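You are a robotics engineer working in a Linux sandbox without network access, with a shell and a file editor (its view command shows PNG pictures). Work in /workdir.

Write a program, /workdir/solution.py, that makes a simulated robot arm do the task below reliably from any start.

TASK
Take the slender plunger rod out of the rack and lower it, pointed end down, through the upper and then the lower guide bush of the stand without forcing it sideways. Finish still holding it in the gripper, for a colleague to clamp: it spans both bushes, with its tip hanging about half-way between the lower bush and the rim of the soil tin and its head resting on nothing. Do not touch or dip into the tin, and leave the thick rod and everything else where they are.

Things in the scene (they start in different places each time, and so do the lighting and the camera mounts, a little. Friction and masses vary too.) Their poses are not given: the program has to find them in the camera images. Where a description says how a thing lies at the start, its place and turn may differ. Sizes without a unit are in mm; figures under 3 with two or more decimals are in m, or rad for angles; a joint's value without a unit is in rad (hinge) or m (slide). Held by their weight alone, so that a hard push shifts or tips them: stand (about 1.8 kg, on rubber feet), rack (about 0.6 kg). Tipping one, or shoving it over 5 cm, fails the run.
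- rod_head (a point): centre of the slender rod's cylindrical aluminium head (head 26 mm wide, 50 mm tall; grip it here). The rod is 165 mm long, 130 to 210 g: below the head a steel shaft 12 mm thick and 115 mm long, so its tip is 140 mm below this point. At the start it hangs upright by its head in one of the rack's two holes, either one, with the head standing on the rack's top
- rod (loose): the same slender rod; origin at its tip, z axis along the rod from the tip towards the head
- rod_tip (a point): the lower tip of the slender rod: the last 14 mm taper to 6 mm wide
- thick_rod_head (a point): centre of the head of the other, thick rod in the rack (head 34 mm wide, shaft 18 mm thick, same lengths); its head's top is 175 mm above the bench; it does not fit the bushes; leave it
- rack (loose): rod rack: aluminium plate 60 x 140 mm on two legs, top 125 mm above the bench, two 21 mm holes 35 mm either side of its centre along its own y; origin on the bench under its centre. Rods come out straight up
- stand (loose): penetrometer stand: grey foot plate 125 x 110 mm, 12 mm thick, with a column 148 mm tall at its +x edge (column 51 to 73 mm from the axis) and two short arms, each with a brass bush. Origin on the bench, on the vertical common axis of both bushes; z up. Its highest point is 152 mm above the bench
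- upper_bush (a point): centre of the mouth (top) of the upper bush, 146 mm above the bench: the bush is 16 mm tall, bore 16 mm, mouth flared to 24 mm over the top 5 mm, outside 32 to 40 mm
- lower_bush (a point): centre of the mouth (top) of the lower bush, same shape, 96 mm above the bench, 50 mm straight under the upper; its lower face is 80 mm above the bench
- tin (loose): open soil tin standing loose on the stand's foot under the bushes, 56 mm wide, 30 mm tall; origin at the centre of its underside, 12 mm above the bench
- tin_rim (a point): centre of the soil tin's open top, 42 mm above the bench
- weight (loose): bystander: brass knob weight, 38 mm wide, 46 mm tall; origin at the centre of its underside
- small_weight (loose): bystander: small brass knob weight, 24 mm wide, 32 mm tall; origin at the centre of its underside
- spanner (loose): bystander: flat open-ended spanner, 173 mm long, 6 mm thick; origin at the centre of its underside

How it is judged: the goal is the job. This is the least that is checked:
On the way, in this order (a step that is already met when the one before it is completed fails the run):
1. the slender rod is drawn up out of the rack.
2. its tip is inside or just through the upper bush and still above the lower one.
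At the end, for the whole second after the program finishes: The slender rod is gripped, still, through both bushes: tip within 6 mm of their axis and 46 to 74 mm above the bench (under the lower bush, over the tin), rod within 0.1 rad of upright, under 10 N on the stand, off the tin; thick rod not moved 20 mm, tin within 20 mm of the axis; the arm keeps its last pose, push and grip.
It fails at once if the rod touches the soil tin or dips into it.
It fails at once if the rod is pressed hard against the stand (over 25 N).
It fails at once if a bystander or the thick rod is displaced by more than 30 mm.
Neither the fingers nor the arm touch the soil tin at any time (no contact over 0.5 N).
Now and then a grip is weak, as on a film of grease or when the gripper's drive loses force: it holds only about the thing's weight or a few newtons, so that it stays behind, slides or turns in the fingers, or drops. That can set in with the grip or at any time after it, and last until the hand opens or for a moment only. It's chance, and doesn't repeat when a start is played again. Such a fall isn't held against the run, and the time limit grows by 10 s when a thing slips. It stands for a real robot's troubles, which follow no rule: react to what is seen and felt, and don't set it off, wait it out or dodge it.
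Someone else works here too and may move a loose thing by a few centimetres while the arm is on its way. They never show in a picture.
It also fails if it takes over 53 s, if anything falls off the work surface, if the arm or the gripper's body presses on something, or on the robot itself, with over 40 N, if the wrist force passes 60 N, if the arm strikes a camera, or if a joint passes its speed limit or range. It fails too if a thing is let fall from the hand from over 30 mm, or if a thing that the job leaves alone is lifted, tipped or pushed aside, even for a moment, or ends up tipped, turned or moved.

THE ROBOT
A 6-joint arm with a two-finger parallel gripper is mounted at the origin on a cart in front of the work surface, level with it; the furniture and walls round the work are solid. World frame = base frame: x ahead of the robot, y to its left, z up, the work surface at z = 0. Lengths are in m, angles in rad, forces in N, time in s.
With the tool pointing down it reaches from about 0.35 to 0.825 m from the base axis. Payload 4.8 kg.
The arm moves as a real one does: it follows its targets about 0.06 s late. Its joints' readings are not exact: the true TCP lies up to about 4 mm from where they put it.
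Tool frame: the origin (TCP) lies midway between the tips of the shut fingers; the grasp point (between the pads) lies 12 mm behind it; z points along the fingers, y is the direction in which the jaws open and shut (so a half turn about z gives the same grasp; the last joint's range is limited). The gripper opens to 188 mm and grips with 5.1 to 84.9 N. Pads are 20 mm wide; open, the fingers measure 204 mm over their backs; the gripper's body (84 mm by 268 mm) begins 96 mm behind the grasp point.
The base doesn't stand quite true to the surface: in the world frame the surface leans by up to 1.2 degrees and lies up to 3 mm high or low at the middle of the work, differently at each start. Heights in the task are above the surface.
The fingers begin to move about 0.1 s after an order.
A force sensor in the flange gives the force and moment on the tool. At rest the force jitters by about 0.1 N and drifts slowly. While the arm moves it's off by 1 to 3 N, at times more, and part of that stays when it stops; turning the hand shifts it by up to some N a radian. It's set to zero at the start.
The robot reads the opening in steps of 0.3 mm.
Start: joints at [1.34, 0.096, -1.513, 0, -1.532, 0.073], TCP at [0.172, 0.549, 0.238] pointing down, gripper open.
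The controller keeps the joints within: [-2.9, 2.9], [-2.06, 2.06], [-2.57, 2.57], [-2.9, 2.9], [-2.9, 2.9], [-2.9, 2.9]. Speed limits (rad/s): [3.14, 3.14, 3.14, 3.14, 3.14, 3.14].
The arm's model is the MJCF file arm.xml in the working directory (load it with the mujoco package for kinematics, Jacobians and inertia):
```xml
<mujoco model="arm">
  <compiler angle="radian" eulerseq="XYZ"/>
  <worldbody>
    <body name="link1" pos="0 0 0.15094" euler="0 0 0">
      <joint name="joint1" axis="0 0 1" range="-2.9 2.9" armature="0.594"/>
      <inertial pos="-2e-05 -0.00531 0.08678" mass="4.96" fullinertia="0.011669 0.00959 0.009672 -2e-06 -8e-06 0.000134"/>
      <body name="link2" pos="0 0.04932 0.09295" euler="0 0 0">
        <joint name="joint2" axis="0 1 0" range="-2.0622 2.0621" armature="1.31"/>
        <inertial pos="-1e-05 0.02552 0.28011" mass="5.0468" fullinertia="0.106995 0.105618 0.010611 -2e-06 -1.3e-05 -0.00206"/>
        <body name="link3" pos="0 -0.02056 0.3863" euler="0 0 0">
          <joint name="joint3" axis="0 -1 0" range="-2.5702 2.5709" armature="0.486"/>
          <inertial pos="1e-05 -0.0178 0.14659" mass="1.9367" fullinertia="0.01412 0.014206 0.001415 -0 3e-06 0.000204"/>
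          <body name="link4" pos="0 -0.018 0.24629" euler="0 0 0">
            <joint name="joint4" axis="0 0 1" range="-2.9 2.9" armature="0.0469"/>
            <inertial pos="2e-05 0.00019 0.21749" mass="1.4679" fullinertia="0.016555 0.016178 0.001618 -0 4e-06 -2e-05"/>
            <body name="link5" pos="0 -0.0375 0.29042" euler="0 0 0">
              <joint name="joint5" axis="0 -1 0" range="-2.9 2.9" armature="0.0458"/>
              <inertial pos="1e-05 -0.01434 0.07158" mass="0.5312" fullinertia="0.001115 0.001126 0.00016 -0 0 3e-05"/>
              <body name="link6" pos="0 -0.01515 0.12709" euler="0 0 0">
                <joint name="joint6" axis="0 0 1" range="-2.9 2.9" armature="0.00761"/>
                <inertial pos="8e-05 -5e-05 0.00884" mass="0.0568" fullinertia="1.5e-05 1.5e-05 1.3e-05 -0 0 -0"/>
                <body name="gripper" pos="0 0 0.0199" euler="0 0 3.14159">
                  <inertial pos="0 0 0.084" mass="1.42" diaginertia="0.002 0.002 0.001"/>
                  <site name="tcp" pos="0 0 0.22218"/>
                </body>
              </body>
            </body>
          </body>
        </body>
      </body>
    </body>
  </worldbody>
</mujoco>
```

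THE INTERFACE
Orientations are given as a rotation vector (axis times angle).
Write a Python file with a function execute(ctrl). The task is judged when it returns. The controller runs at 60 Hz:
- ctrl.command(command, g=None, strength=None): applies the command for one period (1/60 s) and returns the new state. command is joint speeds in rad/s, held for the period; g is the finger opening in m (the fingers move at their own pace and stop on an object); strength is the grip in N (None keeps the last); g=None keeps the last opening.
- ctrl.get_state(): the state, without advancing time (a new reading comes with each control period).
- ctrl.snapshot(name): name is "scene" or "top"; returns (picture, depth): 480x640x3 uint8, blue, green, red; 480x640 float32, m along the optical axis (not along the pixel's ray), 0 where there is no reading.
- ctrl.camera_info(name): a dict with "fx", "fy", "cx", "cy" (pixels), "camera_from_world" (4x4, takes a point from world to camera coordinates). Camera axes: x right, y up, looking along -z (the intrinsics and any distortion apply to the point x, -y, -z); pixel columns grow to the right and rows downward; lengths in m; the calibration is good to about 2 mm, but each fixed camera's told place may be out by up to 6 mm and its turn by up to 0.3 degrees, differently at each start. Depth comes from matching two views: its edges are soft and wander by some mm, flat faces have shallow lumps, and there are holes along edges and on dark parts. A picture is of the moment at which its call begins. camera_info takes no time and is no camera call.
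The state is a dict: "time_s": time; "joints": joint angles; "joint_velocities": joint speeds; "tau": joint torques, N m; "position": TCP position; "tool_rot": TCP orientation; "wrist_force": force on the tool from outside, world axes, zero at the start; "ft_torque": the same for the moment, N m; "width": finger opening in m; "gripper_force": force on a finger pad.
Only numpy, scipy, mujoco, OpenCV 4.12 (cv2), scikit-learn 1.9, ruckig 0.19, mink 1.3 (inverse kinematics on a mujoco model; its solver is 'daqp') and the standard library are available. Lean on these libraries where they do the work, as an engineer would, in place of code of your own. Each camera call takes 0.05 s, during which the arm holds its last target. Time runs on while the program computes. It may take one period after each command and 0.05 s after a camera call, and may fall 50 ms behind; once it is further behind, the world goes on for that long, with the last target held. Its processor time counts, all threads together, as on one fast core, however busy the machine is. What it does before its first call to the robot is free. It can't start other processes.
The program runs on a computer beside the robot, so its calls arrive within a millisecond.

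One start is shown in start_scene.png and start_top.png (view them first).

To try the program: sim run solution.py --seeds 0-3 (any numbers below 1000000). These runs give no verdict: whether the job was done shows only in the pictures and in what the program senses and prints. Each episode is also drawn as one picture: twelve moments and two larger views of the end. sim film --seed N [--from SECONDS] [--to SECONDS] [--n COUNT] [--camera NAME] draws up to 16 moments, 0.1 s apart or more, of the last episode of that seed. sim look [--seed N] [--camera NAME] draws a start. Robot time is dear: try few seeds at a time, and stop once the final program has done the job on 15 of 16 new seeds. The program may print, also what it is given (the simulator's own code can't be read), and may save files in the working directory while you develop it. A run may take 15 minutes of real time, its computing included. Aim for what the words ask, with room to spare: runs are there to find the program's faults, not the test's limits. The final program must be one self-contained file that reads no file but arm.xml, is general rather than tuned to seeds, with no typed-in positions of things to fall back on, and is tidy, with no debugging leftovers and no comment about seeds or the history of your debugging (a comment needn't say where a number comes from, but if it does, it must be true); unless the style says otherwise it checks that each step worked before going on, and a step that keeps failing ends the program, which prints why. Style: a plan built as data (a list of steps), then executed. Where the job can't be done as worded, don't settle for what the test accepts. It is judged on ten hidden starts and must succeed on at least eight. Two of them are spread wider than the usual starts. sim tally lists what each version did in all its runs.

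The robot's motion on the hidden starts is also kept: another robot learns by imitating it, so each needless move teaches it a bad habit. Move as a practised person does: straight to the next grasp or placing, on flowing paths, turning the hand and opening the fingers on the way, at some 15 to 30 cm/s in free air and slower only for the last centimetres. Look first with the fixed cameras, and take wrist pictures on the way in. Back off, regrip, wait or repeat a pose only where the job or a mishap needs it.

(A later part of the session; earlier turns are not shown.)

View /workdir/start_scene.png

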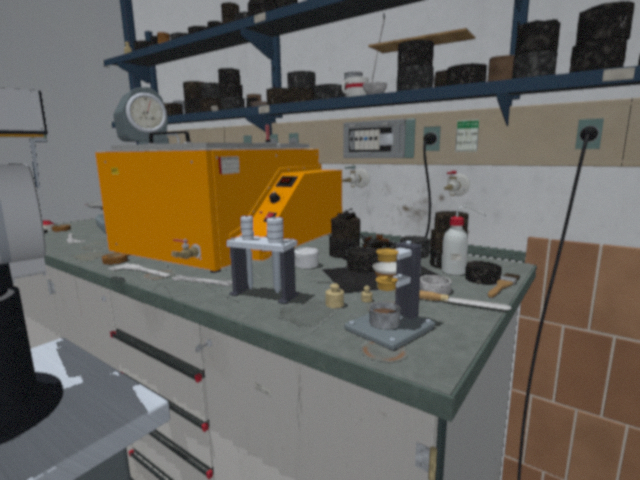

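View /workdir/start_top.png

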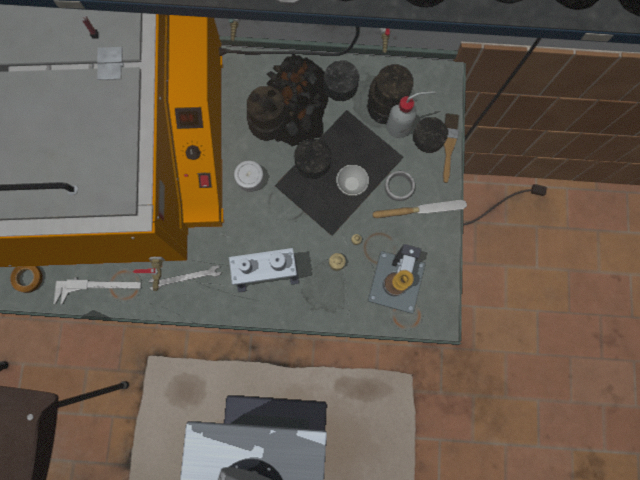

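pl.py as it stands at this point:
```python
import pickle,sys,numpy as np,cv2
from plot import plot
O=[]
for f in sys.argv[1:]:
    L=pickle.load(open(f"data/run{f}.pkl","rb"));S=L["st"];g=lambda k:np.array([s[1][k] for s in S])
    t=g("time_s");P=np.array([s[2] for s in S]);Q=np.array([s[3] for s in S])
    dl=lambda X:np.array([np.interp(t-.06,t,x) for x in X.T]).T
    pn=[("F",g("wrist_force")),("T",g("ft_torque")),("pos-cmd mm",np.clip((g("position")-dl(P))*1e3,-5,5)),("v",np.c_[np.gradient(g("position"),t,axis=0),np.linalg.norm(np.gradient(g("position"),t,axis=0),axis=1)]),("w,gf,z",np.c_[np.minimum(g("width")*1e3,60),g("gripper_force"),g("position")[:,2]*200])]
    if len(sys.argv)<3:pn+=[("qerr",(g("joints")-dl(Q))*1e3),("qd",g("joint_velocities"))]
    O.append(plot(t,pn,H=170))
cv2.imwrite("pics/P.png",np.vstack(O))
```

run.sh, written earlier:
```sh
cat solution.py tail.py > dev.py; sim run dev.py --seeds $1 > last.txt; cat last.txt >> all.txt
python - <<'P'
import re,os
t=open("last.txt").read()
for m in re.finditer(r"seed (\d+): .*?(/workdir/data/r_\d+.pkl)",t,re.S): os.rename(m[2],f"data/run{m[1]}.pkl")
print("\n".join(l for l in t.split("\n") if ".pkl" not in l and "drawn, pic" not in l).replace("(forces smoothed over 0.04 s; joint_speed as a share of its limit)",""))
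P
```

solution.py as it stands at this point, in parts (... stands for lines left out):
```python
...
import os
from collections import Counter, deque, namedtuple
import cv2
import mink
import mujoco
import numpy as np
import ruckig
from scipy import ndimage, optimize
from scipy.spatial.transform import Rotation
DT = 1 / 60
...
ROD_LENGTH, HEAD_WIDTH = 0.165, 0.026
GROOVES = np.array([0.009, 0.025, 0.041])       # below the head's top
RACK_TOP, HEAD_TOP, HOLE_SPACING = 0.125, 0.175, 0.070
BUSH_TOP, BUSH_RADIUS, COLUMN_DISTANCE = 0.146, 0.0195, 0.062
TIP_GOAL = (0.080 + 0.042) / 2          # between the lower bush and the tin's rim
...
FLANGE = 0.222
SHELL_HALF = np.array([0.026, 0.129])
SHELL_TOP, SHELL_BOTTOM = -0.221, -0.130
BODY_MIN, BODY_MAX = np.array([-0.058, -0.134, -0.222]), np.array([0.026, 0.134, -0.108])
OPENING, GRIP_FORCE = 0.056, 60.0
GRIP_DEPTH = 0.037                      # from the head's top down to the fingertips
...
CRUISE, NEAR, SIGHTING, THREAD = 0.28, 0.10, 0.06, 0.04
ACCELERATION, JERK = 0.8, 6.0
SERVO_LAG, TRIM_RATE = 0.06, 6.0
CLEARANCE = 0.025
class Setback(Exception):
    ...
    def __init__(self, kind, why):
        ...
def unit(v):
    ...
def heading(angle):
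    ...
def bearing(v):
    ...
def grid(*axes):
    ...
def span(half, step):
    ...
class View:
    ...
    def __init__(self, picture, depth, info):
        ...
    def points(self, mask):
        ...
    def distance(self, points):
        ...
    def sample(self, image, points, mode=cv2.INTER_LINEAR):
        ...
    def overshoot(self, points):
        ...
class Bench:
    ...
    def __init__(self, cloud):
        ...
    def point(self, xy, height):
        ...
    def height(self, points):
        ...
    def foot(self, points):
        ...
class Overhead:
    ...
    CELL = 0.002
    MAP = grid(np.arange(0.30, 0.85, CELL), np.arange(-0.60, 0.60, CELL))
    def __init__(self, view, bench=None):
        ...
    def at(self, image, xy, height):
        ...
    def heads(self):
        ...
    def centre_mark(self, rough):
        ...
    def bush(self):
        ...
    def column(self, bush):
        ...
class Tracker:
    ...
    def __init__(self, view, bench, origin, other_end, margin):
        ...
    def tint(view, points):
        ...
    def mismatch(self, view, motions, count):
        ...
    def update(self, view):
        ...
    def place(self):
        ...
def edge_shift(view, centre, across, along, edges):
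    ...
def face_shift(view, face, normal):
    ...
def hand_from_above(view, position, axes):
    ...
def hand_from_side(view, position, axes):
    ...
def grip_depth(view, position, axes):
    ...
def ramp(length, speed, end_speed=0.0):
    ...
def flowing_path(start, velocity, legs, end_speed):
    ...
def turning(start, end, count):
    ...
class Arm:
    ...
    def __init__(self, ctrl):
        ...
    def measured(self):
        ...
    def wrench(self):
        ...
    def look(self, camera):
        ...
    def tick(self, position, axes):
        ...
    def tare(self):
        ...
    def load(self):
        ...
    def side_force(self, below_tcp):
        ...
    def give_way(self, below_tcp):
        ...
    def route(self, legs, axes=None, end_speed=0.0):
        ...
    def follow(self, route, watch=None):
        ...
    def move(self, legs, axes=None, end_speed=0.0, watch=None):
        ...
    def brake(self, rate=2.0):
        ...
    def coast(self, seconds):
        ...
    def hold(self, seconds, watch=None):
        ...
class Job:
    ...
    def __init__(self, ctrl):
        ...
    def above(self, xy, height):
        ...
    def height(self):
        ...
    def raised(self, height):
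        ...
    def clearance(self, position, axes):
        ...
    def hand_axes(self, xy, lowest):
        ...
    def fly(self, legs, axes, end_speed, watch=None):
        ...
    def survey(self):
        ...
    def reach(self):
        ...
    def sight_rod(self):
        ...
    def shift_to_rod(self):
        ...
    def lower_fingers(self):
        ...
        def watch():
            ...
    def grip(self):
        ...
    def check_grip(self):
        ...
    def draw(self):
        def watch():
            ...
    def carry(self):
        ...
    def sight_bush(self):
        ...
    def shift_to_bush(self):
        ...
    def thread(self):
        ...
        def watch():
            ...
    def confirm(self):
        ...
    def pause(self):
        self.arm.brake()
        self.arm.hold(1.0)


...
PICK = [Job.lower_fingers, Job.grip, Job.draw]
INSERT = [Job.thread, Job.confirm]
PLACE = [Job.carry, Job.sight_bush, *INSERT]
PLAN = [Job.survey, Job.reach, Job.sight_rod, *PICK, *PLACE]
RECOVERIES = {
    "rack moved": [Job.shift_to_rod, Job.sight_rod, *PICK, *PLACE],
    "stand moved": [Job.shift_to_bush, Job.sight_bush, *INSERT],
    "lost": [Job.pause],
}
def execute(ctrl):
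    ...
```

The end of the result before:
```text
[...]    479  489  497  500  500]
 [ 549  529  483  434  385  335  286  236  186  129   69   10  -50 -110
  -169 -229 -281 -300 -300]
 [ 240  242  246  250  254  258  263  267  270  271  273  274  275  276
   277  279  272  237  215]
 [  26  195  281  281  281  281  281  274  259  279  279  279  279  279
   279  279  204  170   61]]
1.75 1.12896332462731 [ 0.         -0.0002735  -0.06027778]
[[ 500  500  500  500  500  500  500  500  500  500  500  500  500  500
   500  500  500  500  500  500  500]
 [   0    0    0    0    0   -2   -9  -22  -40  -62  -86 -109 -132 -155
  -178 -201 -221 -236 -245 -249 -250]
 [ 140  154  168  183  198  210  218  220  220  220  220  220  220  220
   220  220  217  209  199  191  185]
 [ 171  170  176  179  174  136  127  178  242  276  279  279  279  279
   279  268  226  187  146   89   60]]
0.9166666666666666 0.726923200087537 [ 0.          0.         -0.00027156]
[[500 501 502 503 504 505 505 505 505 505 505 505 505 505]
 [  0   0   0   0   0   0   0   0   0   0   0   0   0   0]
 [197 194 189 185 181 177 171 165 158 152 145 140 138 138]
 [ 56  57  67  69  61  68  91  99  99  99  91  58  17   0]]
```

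```bash
cd /workdir; bash run.sh 4-13
```

```text
seed 4: ran (11.72 s, 0.13 s of it while the program computed)
  peaks : {'wrist_N': 4.18, 'joint_speed': 0.19}
  printed:
       rod [ 546. -237.] thick [ 527. -305.] bush [521. -74.]
       offset [5.1 0.  5.4]
       track [0. 0. 0.] 0.15 0.15 False
       WEAK 5.6667 18.853206038475037
       depth 0.03500000000000009 0.12799999999999997
       track [  1.   1. -20.] 0.14 0.14 False
       depth 0.03550000000000009 [ 0.00747924 -0.11570868  0.        ]
       track [0. 1. 0.] 0.19 0.19 False
    Done.
seed 5: ran (11.63 s, 0.08 s of it while the program computed)
  peaks : {'wrist_N': 4.89, 'joint_speed': 0.2}
  printed:
    /workdir/dev.py:279: RuntimeWarning: invalid value encountered in log
      profile = np.log(view.sample(view.grey, points, cv2.INTER_CUBIC) + 10)
       rod [512.  41.] thick [523. 110.] bush [ 462. -382.]
       offset [-1.2  1.6  5.9]
       track [1. 0. 0.] 0.24 0.24 False
       depth 0.03700000000000009 0.12800000000000006
       track [0. 0. 0.] 0.2 0.2 False
       depth 0.03700000000000009 [0.25336429 0.04590033 0.        ]
       track [ 0.  0. 20.] 0.28 0.27 False
    Done.
seed 6: ran (12.3 s, 0.08 s of it while the program computed)
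  peaks : {'wrist_N': 4.94, 'joint_speed': 0.19}
  printed:
       rod [ 440. -250.] thick [ 447. -321.] bush [537.  34.]
       edge -1.2 0.21
       offset [-0.5  3.  -1.2]
       track [0. 0. 0.] 0.23 0.23 False
       depth 0.04150000000000009 0.12799999999999997
       track [  0.   1. -20.] 0.15 0.14 False
       depth 0.04100000000000009 [-0.04575118 -0.04018331  0.        ]
       track [-1. -1. 20.] 0.17 0.17 False
    Done.
seed 7: ran (11.27 s, 0.07 s of it while the program computed)
  peaks : {'wrist_N': 5.0, 'joint_speed': 0.21}
  printed:
       rod [ 557. -148.] thick [563. -78.] bush [ 538. -275.]
       offset [ 0.3  1.2 -3.5]
       track [ 1.  0. 20.] 0.25 0.24 False
       depth 0.03600000000000009 0.12800000000000006
       track [-1.  0.  0.] 0.25 0.24 False
       depth 0.03550000000000009 [0.03719314 0.06190723 0.        ]
       track [-1.  0.  0.] 0.27 0.26 False
    Done.
seed 8: ran (12.97 s, 0.12 s of it while the program computed)
  peaks : {'wrist_N': 5.81, 'joint_speed': 0.19}
  printed:
       rod [ 538. -382.] thick [ 540. -313.] bush [482. -26.]
       offset [ 1.3  3.8 -1.4]
       track [1. 0. 0.] 0.23 0.22 False
       depth 0.03750000000000009 0.128
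       track [-1. -1. 20.] 0.2 0.19 False
       depth 0.03750000000000009 [0.08481106 0.07160102 0.        ]
       track [-1. -1. 20.] 0.25 0.24 False
    Done.
seed 9: ran (11.22 s, 0.08 s of it while the program computed)
  peaks : {'wrist_N': 5.24, 'joint_speed': 0.21}
  printed:
       rod [464.  41.] thick [497. -21.] bush [ 570. -272.]
       offset [-8.4 -1.5  2.5]
       track [0. 1. 0.] 0.23 0.22 False
       depth 0.03750000000000009 0.128
       track [1. 0. 0.] 0.16 0.16 False
       depth 0.03800000000000009 [0.0538932  0.12985379 0.        ]
       track [1. 0. 0.] 0.28 0.28 False
    Done.
seed 10: ran (12.64 s, 0.06 s of it while the program computed)
  peaks : {'wrist_N': 4.04, 'joint_speed': 0.2}
  printed:
       rod [ 587. -317.] thick [ 600. -385.] bush [590.  37.]
       edge -0.4 0.26
       offset [0.1 0.8 3.7]
       track [-1. -1. 20.] 0.14 0.13 False
       depth 0.03800000000000009 0.12799999999999995
       track [  2.   2. -20.] 0.16 0.15 False
       depth 0.03800000000000009 [ 0.02705708 -0.05483337  0.        ]
       track [1. 1. 0.] 0.19 0.18 False
    Done.
seed 11: ran (12.0 s, 0.13 s of it while the program computed)
  peaks : {'wrist_N': 5.16, 'joint_speed': 0.19}
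  printed:
       rod [ 501. -230.] thick [ 466. -291.] bush [441.  13.]
       edge -6.4 0.28
       offset [6.1 2.2 1.8]
       track [1. 0. 0.] 0.12 0.12 False
       depth 0.03700000000000008 0.12799999999999997
       track [  1.   1. -20.] 0.13 0.13 False
       depth 0.03650000000000009 [ 0.04553942 -0.01027713  0.        ]
       track [ 0.  0. 20.] 0.15 0.14 False
    Done.
seed 12: ran (11.16 s, 0.06 s of it while the program computed)
  peaks : {'wrist_N': 5.25, 'joint_speed': 0.21}
  printed:
       rod [495.  10.] thick [499.  80.] bush [ 577. -265.]
       offset [ 0.3 -1.4 -1.9]
       track [1. 0. 0.] 0.23 0.23 False
       depth 0.034500000000000086 0.12800000000000003
       track [0. 1. 0.] 0.21 0.21 False
       depth 0.03500000000000009 [0.06513658 0.12698357 0.        ]
       track [-1.  0. 20.] 0.25 0.23 False
    Done.
seed 13: ran (11.35 s, 0.07 s of it while the program computed)
  peaks : {'wrist_N': 4.27, 'joint_speed': 0.21}
  printed:
       rod [442. -36.] thick [442.  34.] bush [ 497. -322.]
       offset [-3.1 -0.3 -4.2]
       track [0. 1. 0.] 0.23 0.23 False
       depth 0.03650000000000009 0.12799999999999997
       track [ 0.  0. 20.] 0.2 0.2 False
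       depth 0.03650000000000009 [-0.02788983  0.00353564  0.        ]
       track [-1. -1. 40.] 0.25 0.25 False
    Done.
10 run
```

```bash
cd /workdir; python pl.py 4 5
```

View /workdir/pics/P.png

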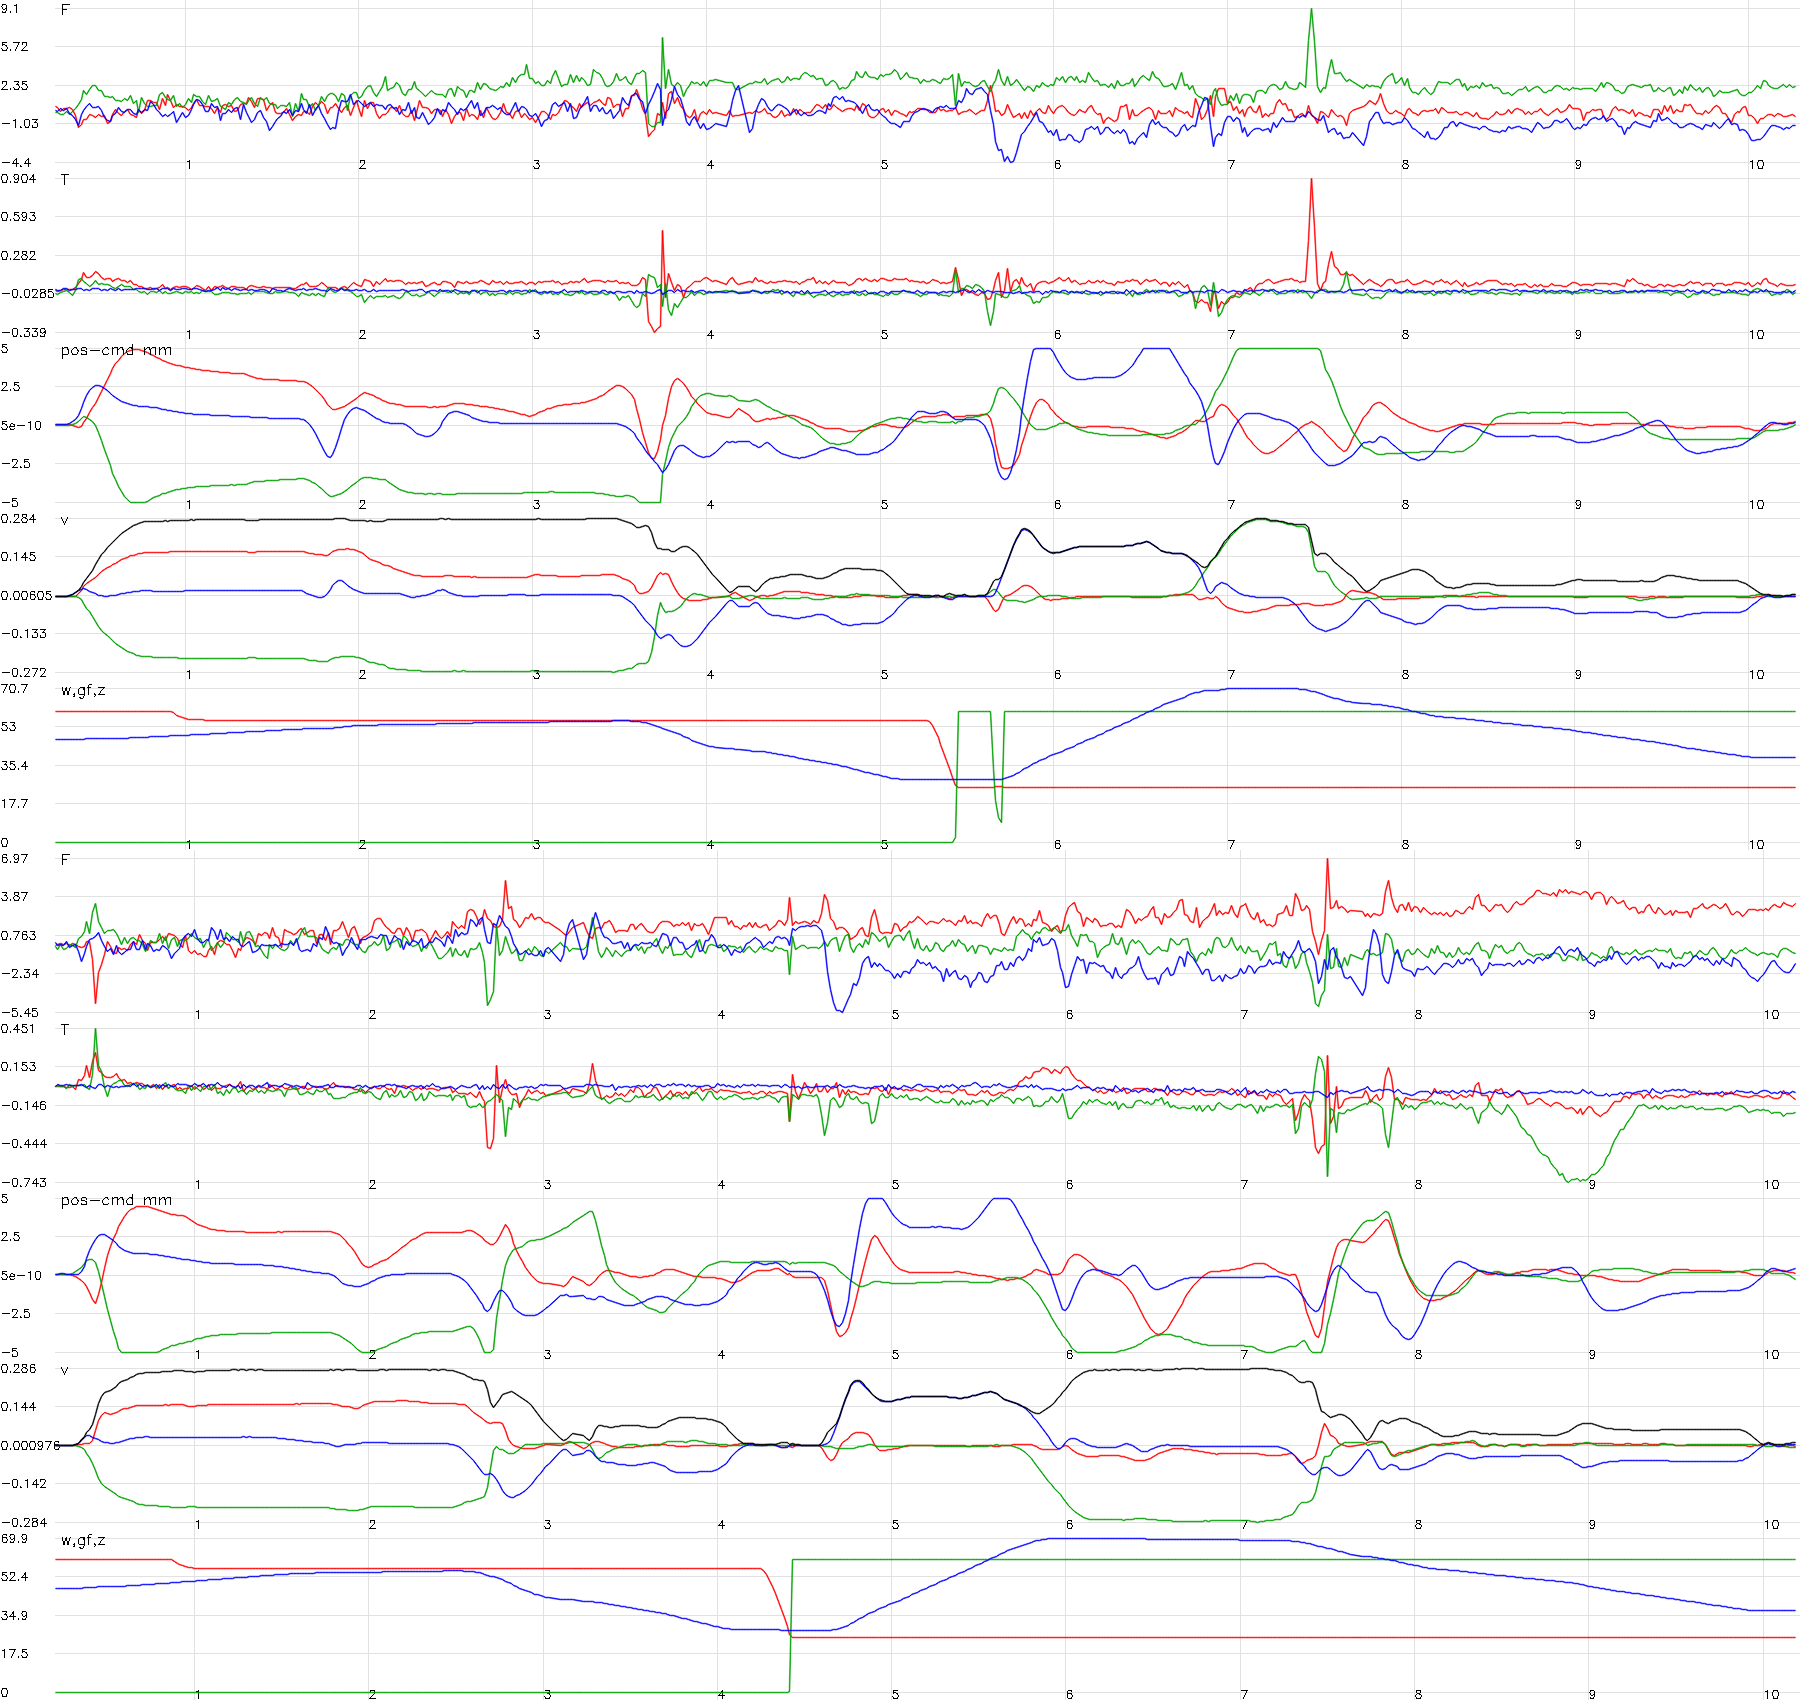

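```bash
cd /workdir; cat > t4.py <<'E'
import pickle,sys,numpy as np,cv2,solution as S
np.set_printoptions(precision=1,suppress=True,linewidth=200)
C=[]
for f in sys.argv[1:]:
    L=pickle.load(open(f"data/run{f}.pkl","rb"));P=[p for p in L["pics"] if p[1]=="scene"]
    a,b=P[0][4],P[-1][4];d=((a>0)&(b>0))*(abs(a-b)>.012)
    im=P[-1][3].copy();im[cv2.erode(d.astype(np.uint8),np.ones((2,2)))>0,2]=255
    C.append(cv2.resize(im[190:380,120:520],None,fx=1.2,fy=1.2))
    o=[]
    for tag,n,s,im,dep in L["pics"][1:]:
        if n=="top":
            try:o.append((s["position"]-S.hand_from_above(S.View(im,dep,L["info"][n]),s["position"],S.Rotation.from_rotvec(s["tool_rot"]).as_matrix()))*1e3)
            except S.Setback as e:o.append(e)
    T=np.array([s[1]["ft_torque"] for s in L["st"][-130:]]);T=S.ndimage.median_filter(T-np.median(T[:15],0),(5,1))
    print(f,*o,"side N",(np.linalg.norm(T[:,:2],axis=1).max()/.34).round(2))
while len(C)%4:C.append(C[0]*0)
cv2.imwrite("pics/F.png",np.vstack([np.hstack(C[i:i+4]) for i in range(0,len(C),4)]))
E
python t4.py $(seq 0 13) 2>&1 | grep -v -e Warn -e profile
```

View /workdir/pics/F.png

```text
   edge 1.6 0.19
   edge 2.8 0.24
0 [-2.4  1.5 -0.9] [-5.1  1.1  0.9] side N 0.1
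   edge -0.8 0.3
1 [ 2.8 -4.7  3.5] [ 3.6 -4.4  4.3] side N 1.08
2 [-4.2  0.6 -2.6] [-5.1  0.9 -3.7] side N 0.08
3 [-1.9  4.8  1.9] [-0.8  5.5 -0.1] side N 1.16
4 [5.1 0.  5.4] [ 4.5 -0.4  4.8] side N 0.1
5 [-1.2  1.6  5.9] [1.1 1.6 6.1] side N 1.76
   edge -1.2 0.21
6 [-0.5  3.  -1.2] [-1.1  2.3  0.7] side N 0.62
7 [ 0.3  1.2 -3.5] [ 0.2  0.6 -3.7] side N 0.78
8 [ 1.3  3.8 -1.4] [-0.4  4.  -3.4] side N 0.14
9 [-8.4 -1.5  2.5] [-6.3 -0.7  0.5] side N 1.46
   edge -0.4 0.26
   edge 1.2 0.29
10 [0.1 0.8 3.7] [-1.7  0.   3.8] side N 0.12
   edge -6.4 0.28
11 [6.1 2.2 1.8] [6.2 1.9 0.8] side N 0.07
12 [ 0.3 -1.4 -1.9] [ 2.3 -2.  -1.4] side N 2.44
   edge 2.0 0.3
13 [-3.1 -0.3 -4.2] [-1.7 -1.2 -5. ] side N 1.99
```

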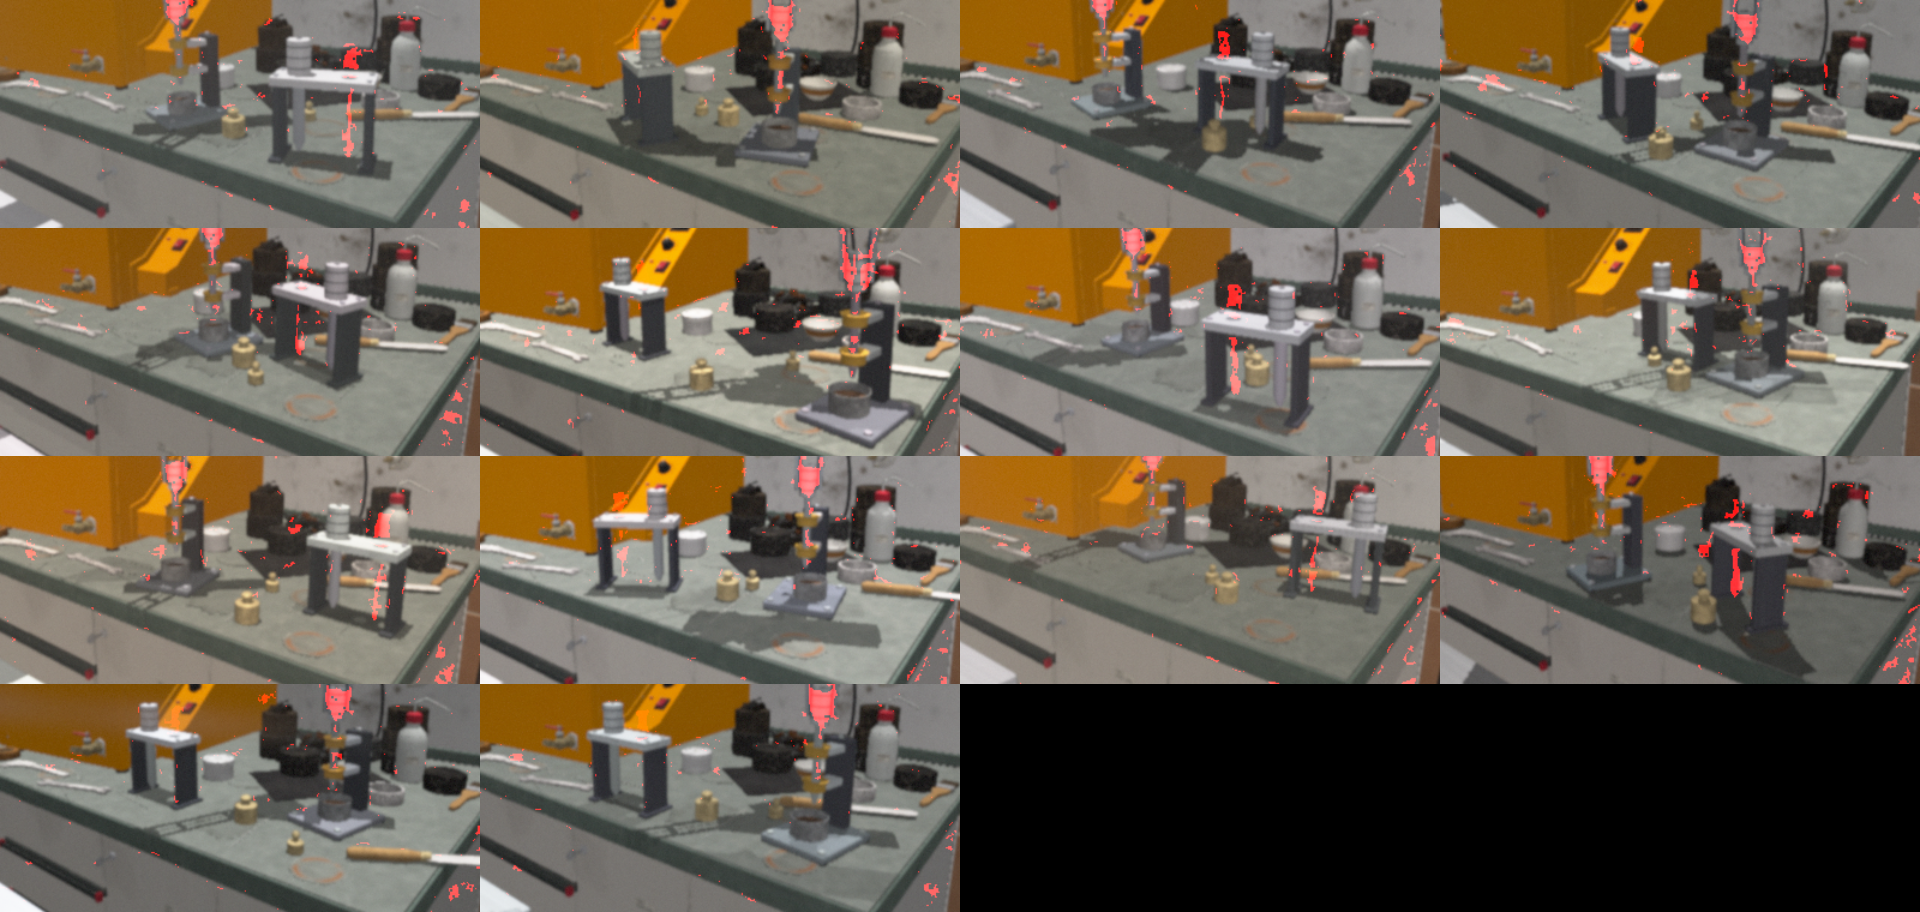

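```bash
cd /workdir; cat > t5.py <<'E'
import pickle,sys,numpy as np,cv2,solution as S,io,contextlib,warnings
warnings.simplefilter("ignore")
np.set_printoptions(precision=1,suppress=True,linewidth=200)
for f in sys.argv[1:]:
    L=pickle.load(open(f"data/run{f}.pkl","rb"));st=L["st"]
    T=[p for p in L["pics"] if p[1]=="top"];top=S.Overhead(S.View(*T[0][3:],L["info"]["top"]));b=top.bush();rod=top.heads()[0]
    o=[]
    with contextlib.redirect_stdout(io.StringIO()):
      for tag,n,s,im,dep in (T[1],T[-1]):
        R=S.Rotation.from_rotvec(s["tool_rot"]).as_matrix();o.append(s["position"]-S.hand_from_above(S.View(im,dep,L["info"][n]),s["position"],R))
    e=[(top.bench.foot(s["position"]-k)-b)*1e3 for k in o]
    print(f.rjust(3),"bush",b*1e3,"final-target cal1",e[0],"cal2",e[1],"tool cal2",e[1]@R[:2,:2], "lean",np.degrees(top.bench.slope))
E
python t5.py $(seq 0 13)
```

```text
  0 bush [490.2 -16.9] final-target cal1 [ 0.2 -0.3] cal2 [2.9 0.2] tool cal2 [2.1 1.9] lean [0.2 0.7]
  1 bush [ 499.4 -246.1] final-target cal1 [ 1.1 -1.2] cal2 [ 0.3 -1.5] tool cal2 [-0.5  1.4] lean [-0.7  0.2]
  2 bush [486.   58.7] final-target cal1 [ 0.2 -0.2] cal2 [ 1.1 -0.5] tool cal2 [0.4 1.2] lean [0.6 1. ]
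  3 bush [ 513. -249.] final-target cal1 [1.2 1.2] cal2 [0.2 0.5] tool cal2 [ 0.4 -0.4] lean [1.3 0.2]
  4 bush [520.9 -74.3] final-target cal1 [0.3 0.6] cal2 [0.8 1. ] tool cal2 [ 1.2 -0.3] lean [-0.3 -0.1]
  5 bush [ 462.1 -382. ] final-target cal1 [ 3.1 -0.8] cal2 [ 0.9 -0.8] tool cal2 [0.5 1. ] lean [0.2 1. ]
  6 bush [536.8  34.2] final-target cal1 [0.3 0.6] cal2 [1.  1.3] tool cal2 [ 1.6 -0.3] lean [-0.3  0.2]
  7 bush [ 538.2 -274.9] final-target cal1 [ 0.6 -0.6] cal2 [ 0.6 -0. ] tool cal2 [0.5 0.3] lean [1.1 1. ]
  8 bush [481.5 -26.3] final-target cal1 [ 0.2 -0. ] cal2 [ 2.  -0.2] tool cal2 [1.3 1.5] lean [-0.   0.1]
  9 bush [ 569.6 -271.5] final-target cal1 [ 2.2 -0.2] cal2 [ 0.1 -1.1] tool cal2 [-0.4  1. ] lean [-0.3 -0.3]
 10 bush [589.8  37.5] final-target cal1 [ 0.2 -0.3] cal2 [2.  0.5] tool cal2 [1.8 1. ] lean [-0.4  0.7]
 11 bush [441.2  13.4] final-target cal1 [0.3 0.1] cal2 [0.3 0.4] tool cal2 [ 0.5 -0. ] lean [ 0.5 -0.3]
 12 bush [ 576.7 -265.1] final-target cal1 [ 4.1 -0.8] cal2 [ 2.1 -0.2] tool cal2 [1.8 1.1] lean [ 1.2 -0.2]
 13 bush [ 497.5 -321.6] final-target cal1 [ 2.2 -3.3] cal2 [ 0.7 -2.4] tool cal2 [-0.3  2.5] lean [-0.1  0.3]
```

```bash
cd /workdir; cat > t6.py <<'E'
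import pickle,sys,numpy as np,solution as S,warnings,glob,io,contextlib
from scipy import stats
warnings.simplefilter("ignore")
R_=[]
for f in sorted(glob.glob("data/run*.pkl")+glob.glob("data/e_*.pkl")):
    L=pickle.load(open(f,"rb"))
    for tag,n,s,im,dep in L["pics"]:
        if n!="scene" or s["width"]>.04 or s["position"][2]<.29: continue
        v=S.View(im,dep,L["info"][n]);R=S.Rotation.from_rotvec(s["tool_rot"]).as_matrix()
        tcp=S.hand_from_side(v,s["position"],R)
        z=np.arange(-.03,.125,.002)
        o=np.nanmin(v.overshoot(tcp+S.grid(S.span(.008,.001),z)@R.T[1:]),0)
        ok=abs(o)<.05;sh=ok&(z>.035)&(z<.11);hd=ok&(z<0)&(z>-.02)
        r=(stats.theilslopes(o[sh],z[sh])[0],np.median(o[hd])*1e3,np.percentile(o[sh&(z>.07)],25)*1e3,np.percentile(o[sh&(z>.07)],25)*1e3-np.median(o[hd])*1e3,sh.sum());R_.append(r)
        print(f,np.round(r,3).tolist())
print(np.mean(R_,0),np.std(R_,0))
E
python t6.py
cat > drop_tail.py <<'E'

_cg=Job.carry
def _carry(self):
    if not hasattr(self,"dropped"):
        self.dropped=1
        n=[0];k=int(DROP[0]+(DROP[1]-DROP[0])*np.random.rand());tick=self.arm.tick
        def t(p,a):
            n[0]+=1
            if n[0]==k:self.arm.opening=DROP[2];print("   test drop at",self.arm.state["time_s"],p)
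            if n[0]==k+DROP[3] and self.arm.opening==DROP[2]:self.arm.opening=0.
            tick(p,a)
        self.arm.tick=t
    _cg(self)
for _l in (PLAN,*RECOVERIES.values()):
    _l[:]=[_carry if x is _cg else x for x in _l]
E
sed -i 's/cat solution.py tail.py/cat solution.py $2 tail.py/' run.sh
(echo "DROP=(25,60,.028,12)"; cat drop_tail.py) > d1.py; sed -i 's/self.arm.hold(1.0)/self.arm.hold(2.0)/' solution.py; bash run.sh 0-3 d1.py
```

```text
data/e_458.pkl [0.0, -14.185, 2.991, 17.176, 37.0]
data/e_458.pkl [0.082, -15.421, 0.457, 15.877, 37.0]
data/e_458.pkl [0.117, -14.239, 1.949, 16.188, 37.0]
data/e_460.pkl [-0.033, -9.086, 10.657, 19.743, 37.0]
data/e_460.pkl [0.015, -9.083, 6.777, 15.861, 37.0]
data/e_523.pkl [-0.044, -14.896, 1.458, 16.354, 37.0]
data/e_523.pkl [0.05, -14.628, 2.103, 16.731, 37.0]
data/e_523.pkl [-0.036, -15.517, -0.084, 15.434, 37.0]
data/run0.pkl [-0.028, -12.851, 6.898, 19.749, 33.0]
data/run1.pkl [0.013, -12.876, -0.237, 12.638, 37.0]
data/run10.pkl [-0.101, -12.295, 9.835, 22.13, 33.0]
data/run11.pkl [0.021, -12.546, 4.284, 16.83, 37.0]
data/run12.pkl [0.144, -14.437, -0.105, 14.332, 37.0]
data/run13.pkl [0.004, -13.517, -2.882, 10.634, 37.0]
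data/run2.pkl [0.038, -13.465, 4.486, 17.951, 37.0]
data/run3.pkl [0.038, -12.812, 2.508, 15.319, 37.0]
data/run4.pkl [-0.022, -11.939, 5.168, 17.106, 26.0]
seed 0: ran (11.24 s, 0.06 s of it while the program computed)
  peaks : {'wrist_N': 4.89, 'joint_speed': 0.19}
  printed:
       rod [ 477. -353.] thick [ 458. -285.] bush [490. -17.]
       edge 1.6 0.18
       offset [-2.3  1.2 -1.8]
       track [0. 0. 0.] 0.19 0.19 False
       test drop at 7.325 [ 0.47408982 -0.33945415  0.34392305]
       WEAK 7.4417 4.191426783800125
    7.7 s, _carry: the head is not between the fingers
    Done.
seed 1: ran (9.81 s, 0.06 s of it while the program computed)
  peaks : {'wrist_N': 6.12, 'joint_speed': 0.21}
  printed:
       rod [458.   7.] thick [423. -54.] bush [ 499. -246.]
       offset [ 2.3 -4.7  4.1]
       track [1. 0. 0.] 0.14 0.13 False
       WEAK 4.8417 20.39319491983406
       test drop at 5.8917 [ 0.46774898 -0.02036484  0.34995678]
    6.3 s, _carry: the head is not between the fingers
    Done.
seed 2: ran (10.35 s, 0.07 s of it while the program computed)
  peaks : {'wrist_N': 5.54, 'joint_speed': 0.2}
  printed:
       rod [ 523. -190.] thick [ 532. -259.] bush [486.  59.]
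       offset [-3.9  0.8 -3.2]
       track [0. 1. 0.] 0.2 0.2 False
       test drop at 6.45 [ 0.51535195 -0.19456371  0.32433505]
       WEAK 6.5667 5.155757188941855
    6.8 s, _carry: the head is not between the fingers
    Done.
seed 3: ran (10.32 s, 0.07 s of it while the program computed)
  peaks : {'wrist_N': 4.69, 'joint_speed': 0.21}
  printed:
       rod [460. -71.] thick [487.  -6.] bush [ 513. -249.]
       offset [-1.6  4.6  1.8]
       track [ 0. -1.  0.] 0.21 0.21 False
       test drop at 6.45 [ 0.47600805 -0.15435374  0.34347808]
       WEAK 6.5667 4.50658981443884
    6.8 s, _carry: the head is not between the fingers
    Done.
4 run

Traceback (most recent call last):
  File "/workdir/t6.py", line 14, in <module>
    r=(stats.theilslopes(o[sh],z[sh])[0],np.median(o[hd])*1e3,np.percentile(o[sh&(z>.07)],25)*1e3,np.percentile(o[sh&(z>.07)],25)*1e3-np.median(o[hd])*1e3,sh.sum());R_.append(r)
                                                              ~~~~~~~~~~~~~^^^^^^^^^^^^^^^^^^
IndexError: index -1 is out of bounds for axis 0 with size 0
```

```bash
cd /workdir; cat > t7.py <<'E'
import pickle,sys,numpy as np,cv2
C=[]
for f in sys.argv[1:]:
    L=pickle.load(open(f"data/run{f}.pkl","rb"))
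    C.append(np.hstack([cv2.resize(L["pics"][-2][3][120:400,130:560],None,fx=1.6,fy=1.6),cv2.resize(L["pics"][-1][3][100:380,100:530],None,fx=1.6,fy=1.6)]))
cv2.imwrite("pics/F.png",np.vstack(C))
E
python t7.py 0 1 2 3; python pl.py 1
```

View /workdir/pics/F.png

View /workdir/pics/P.png

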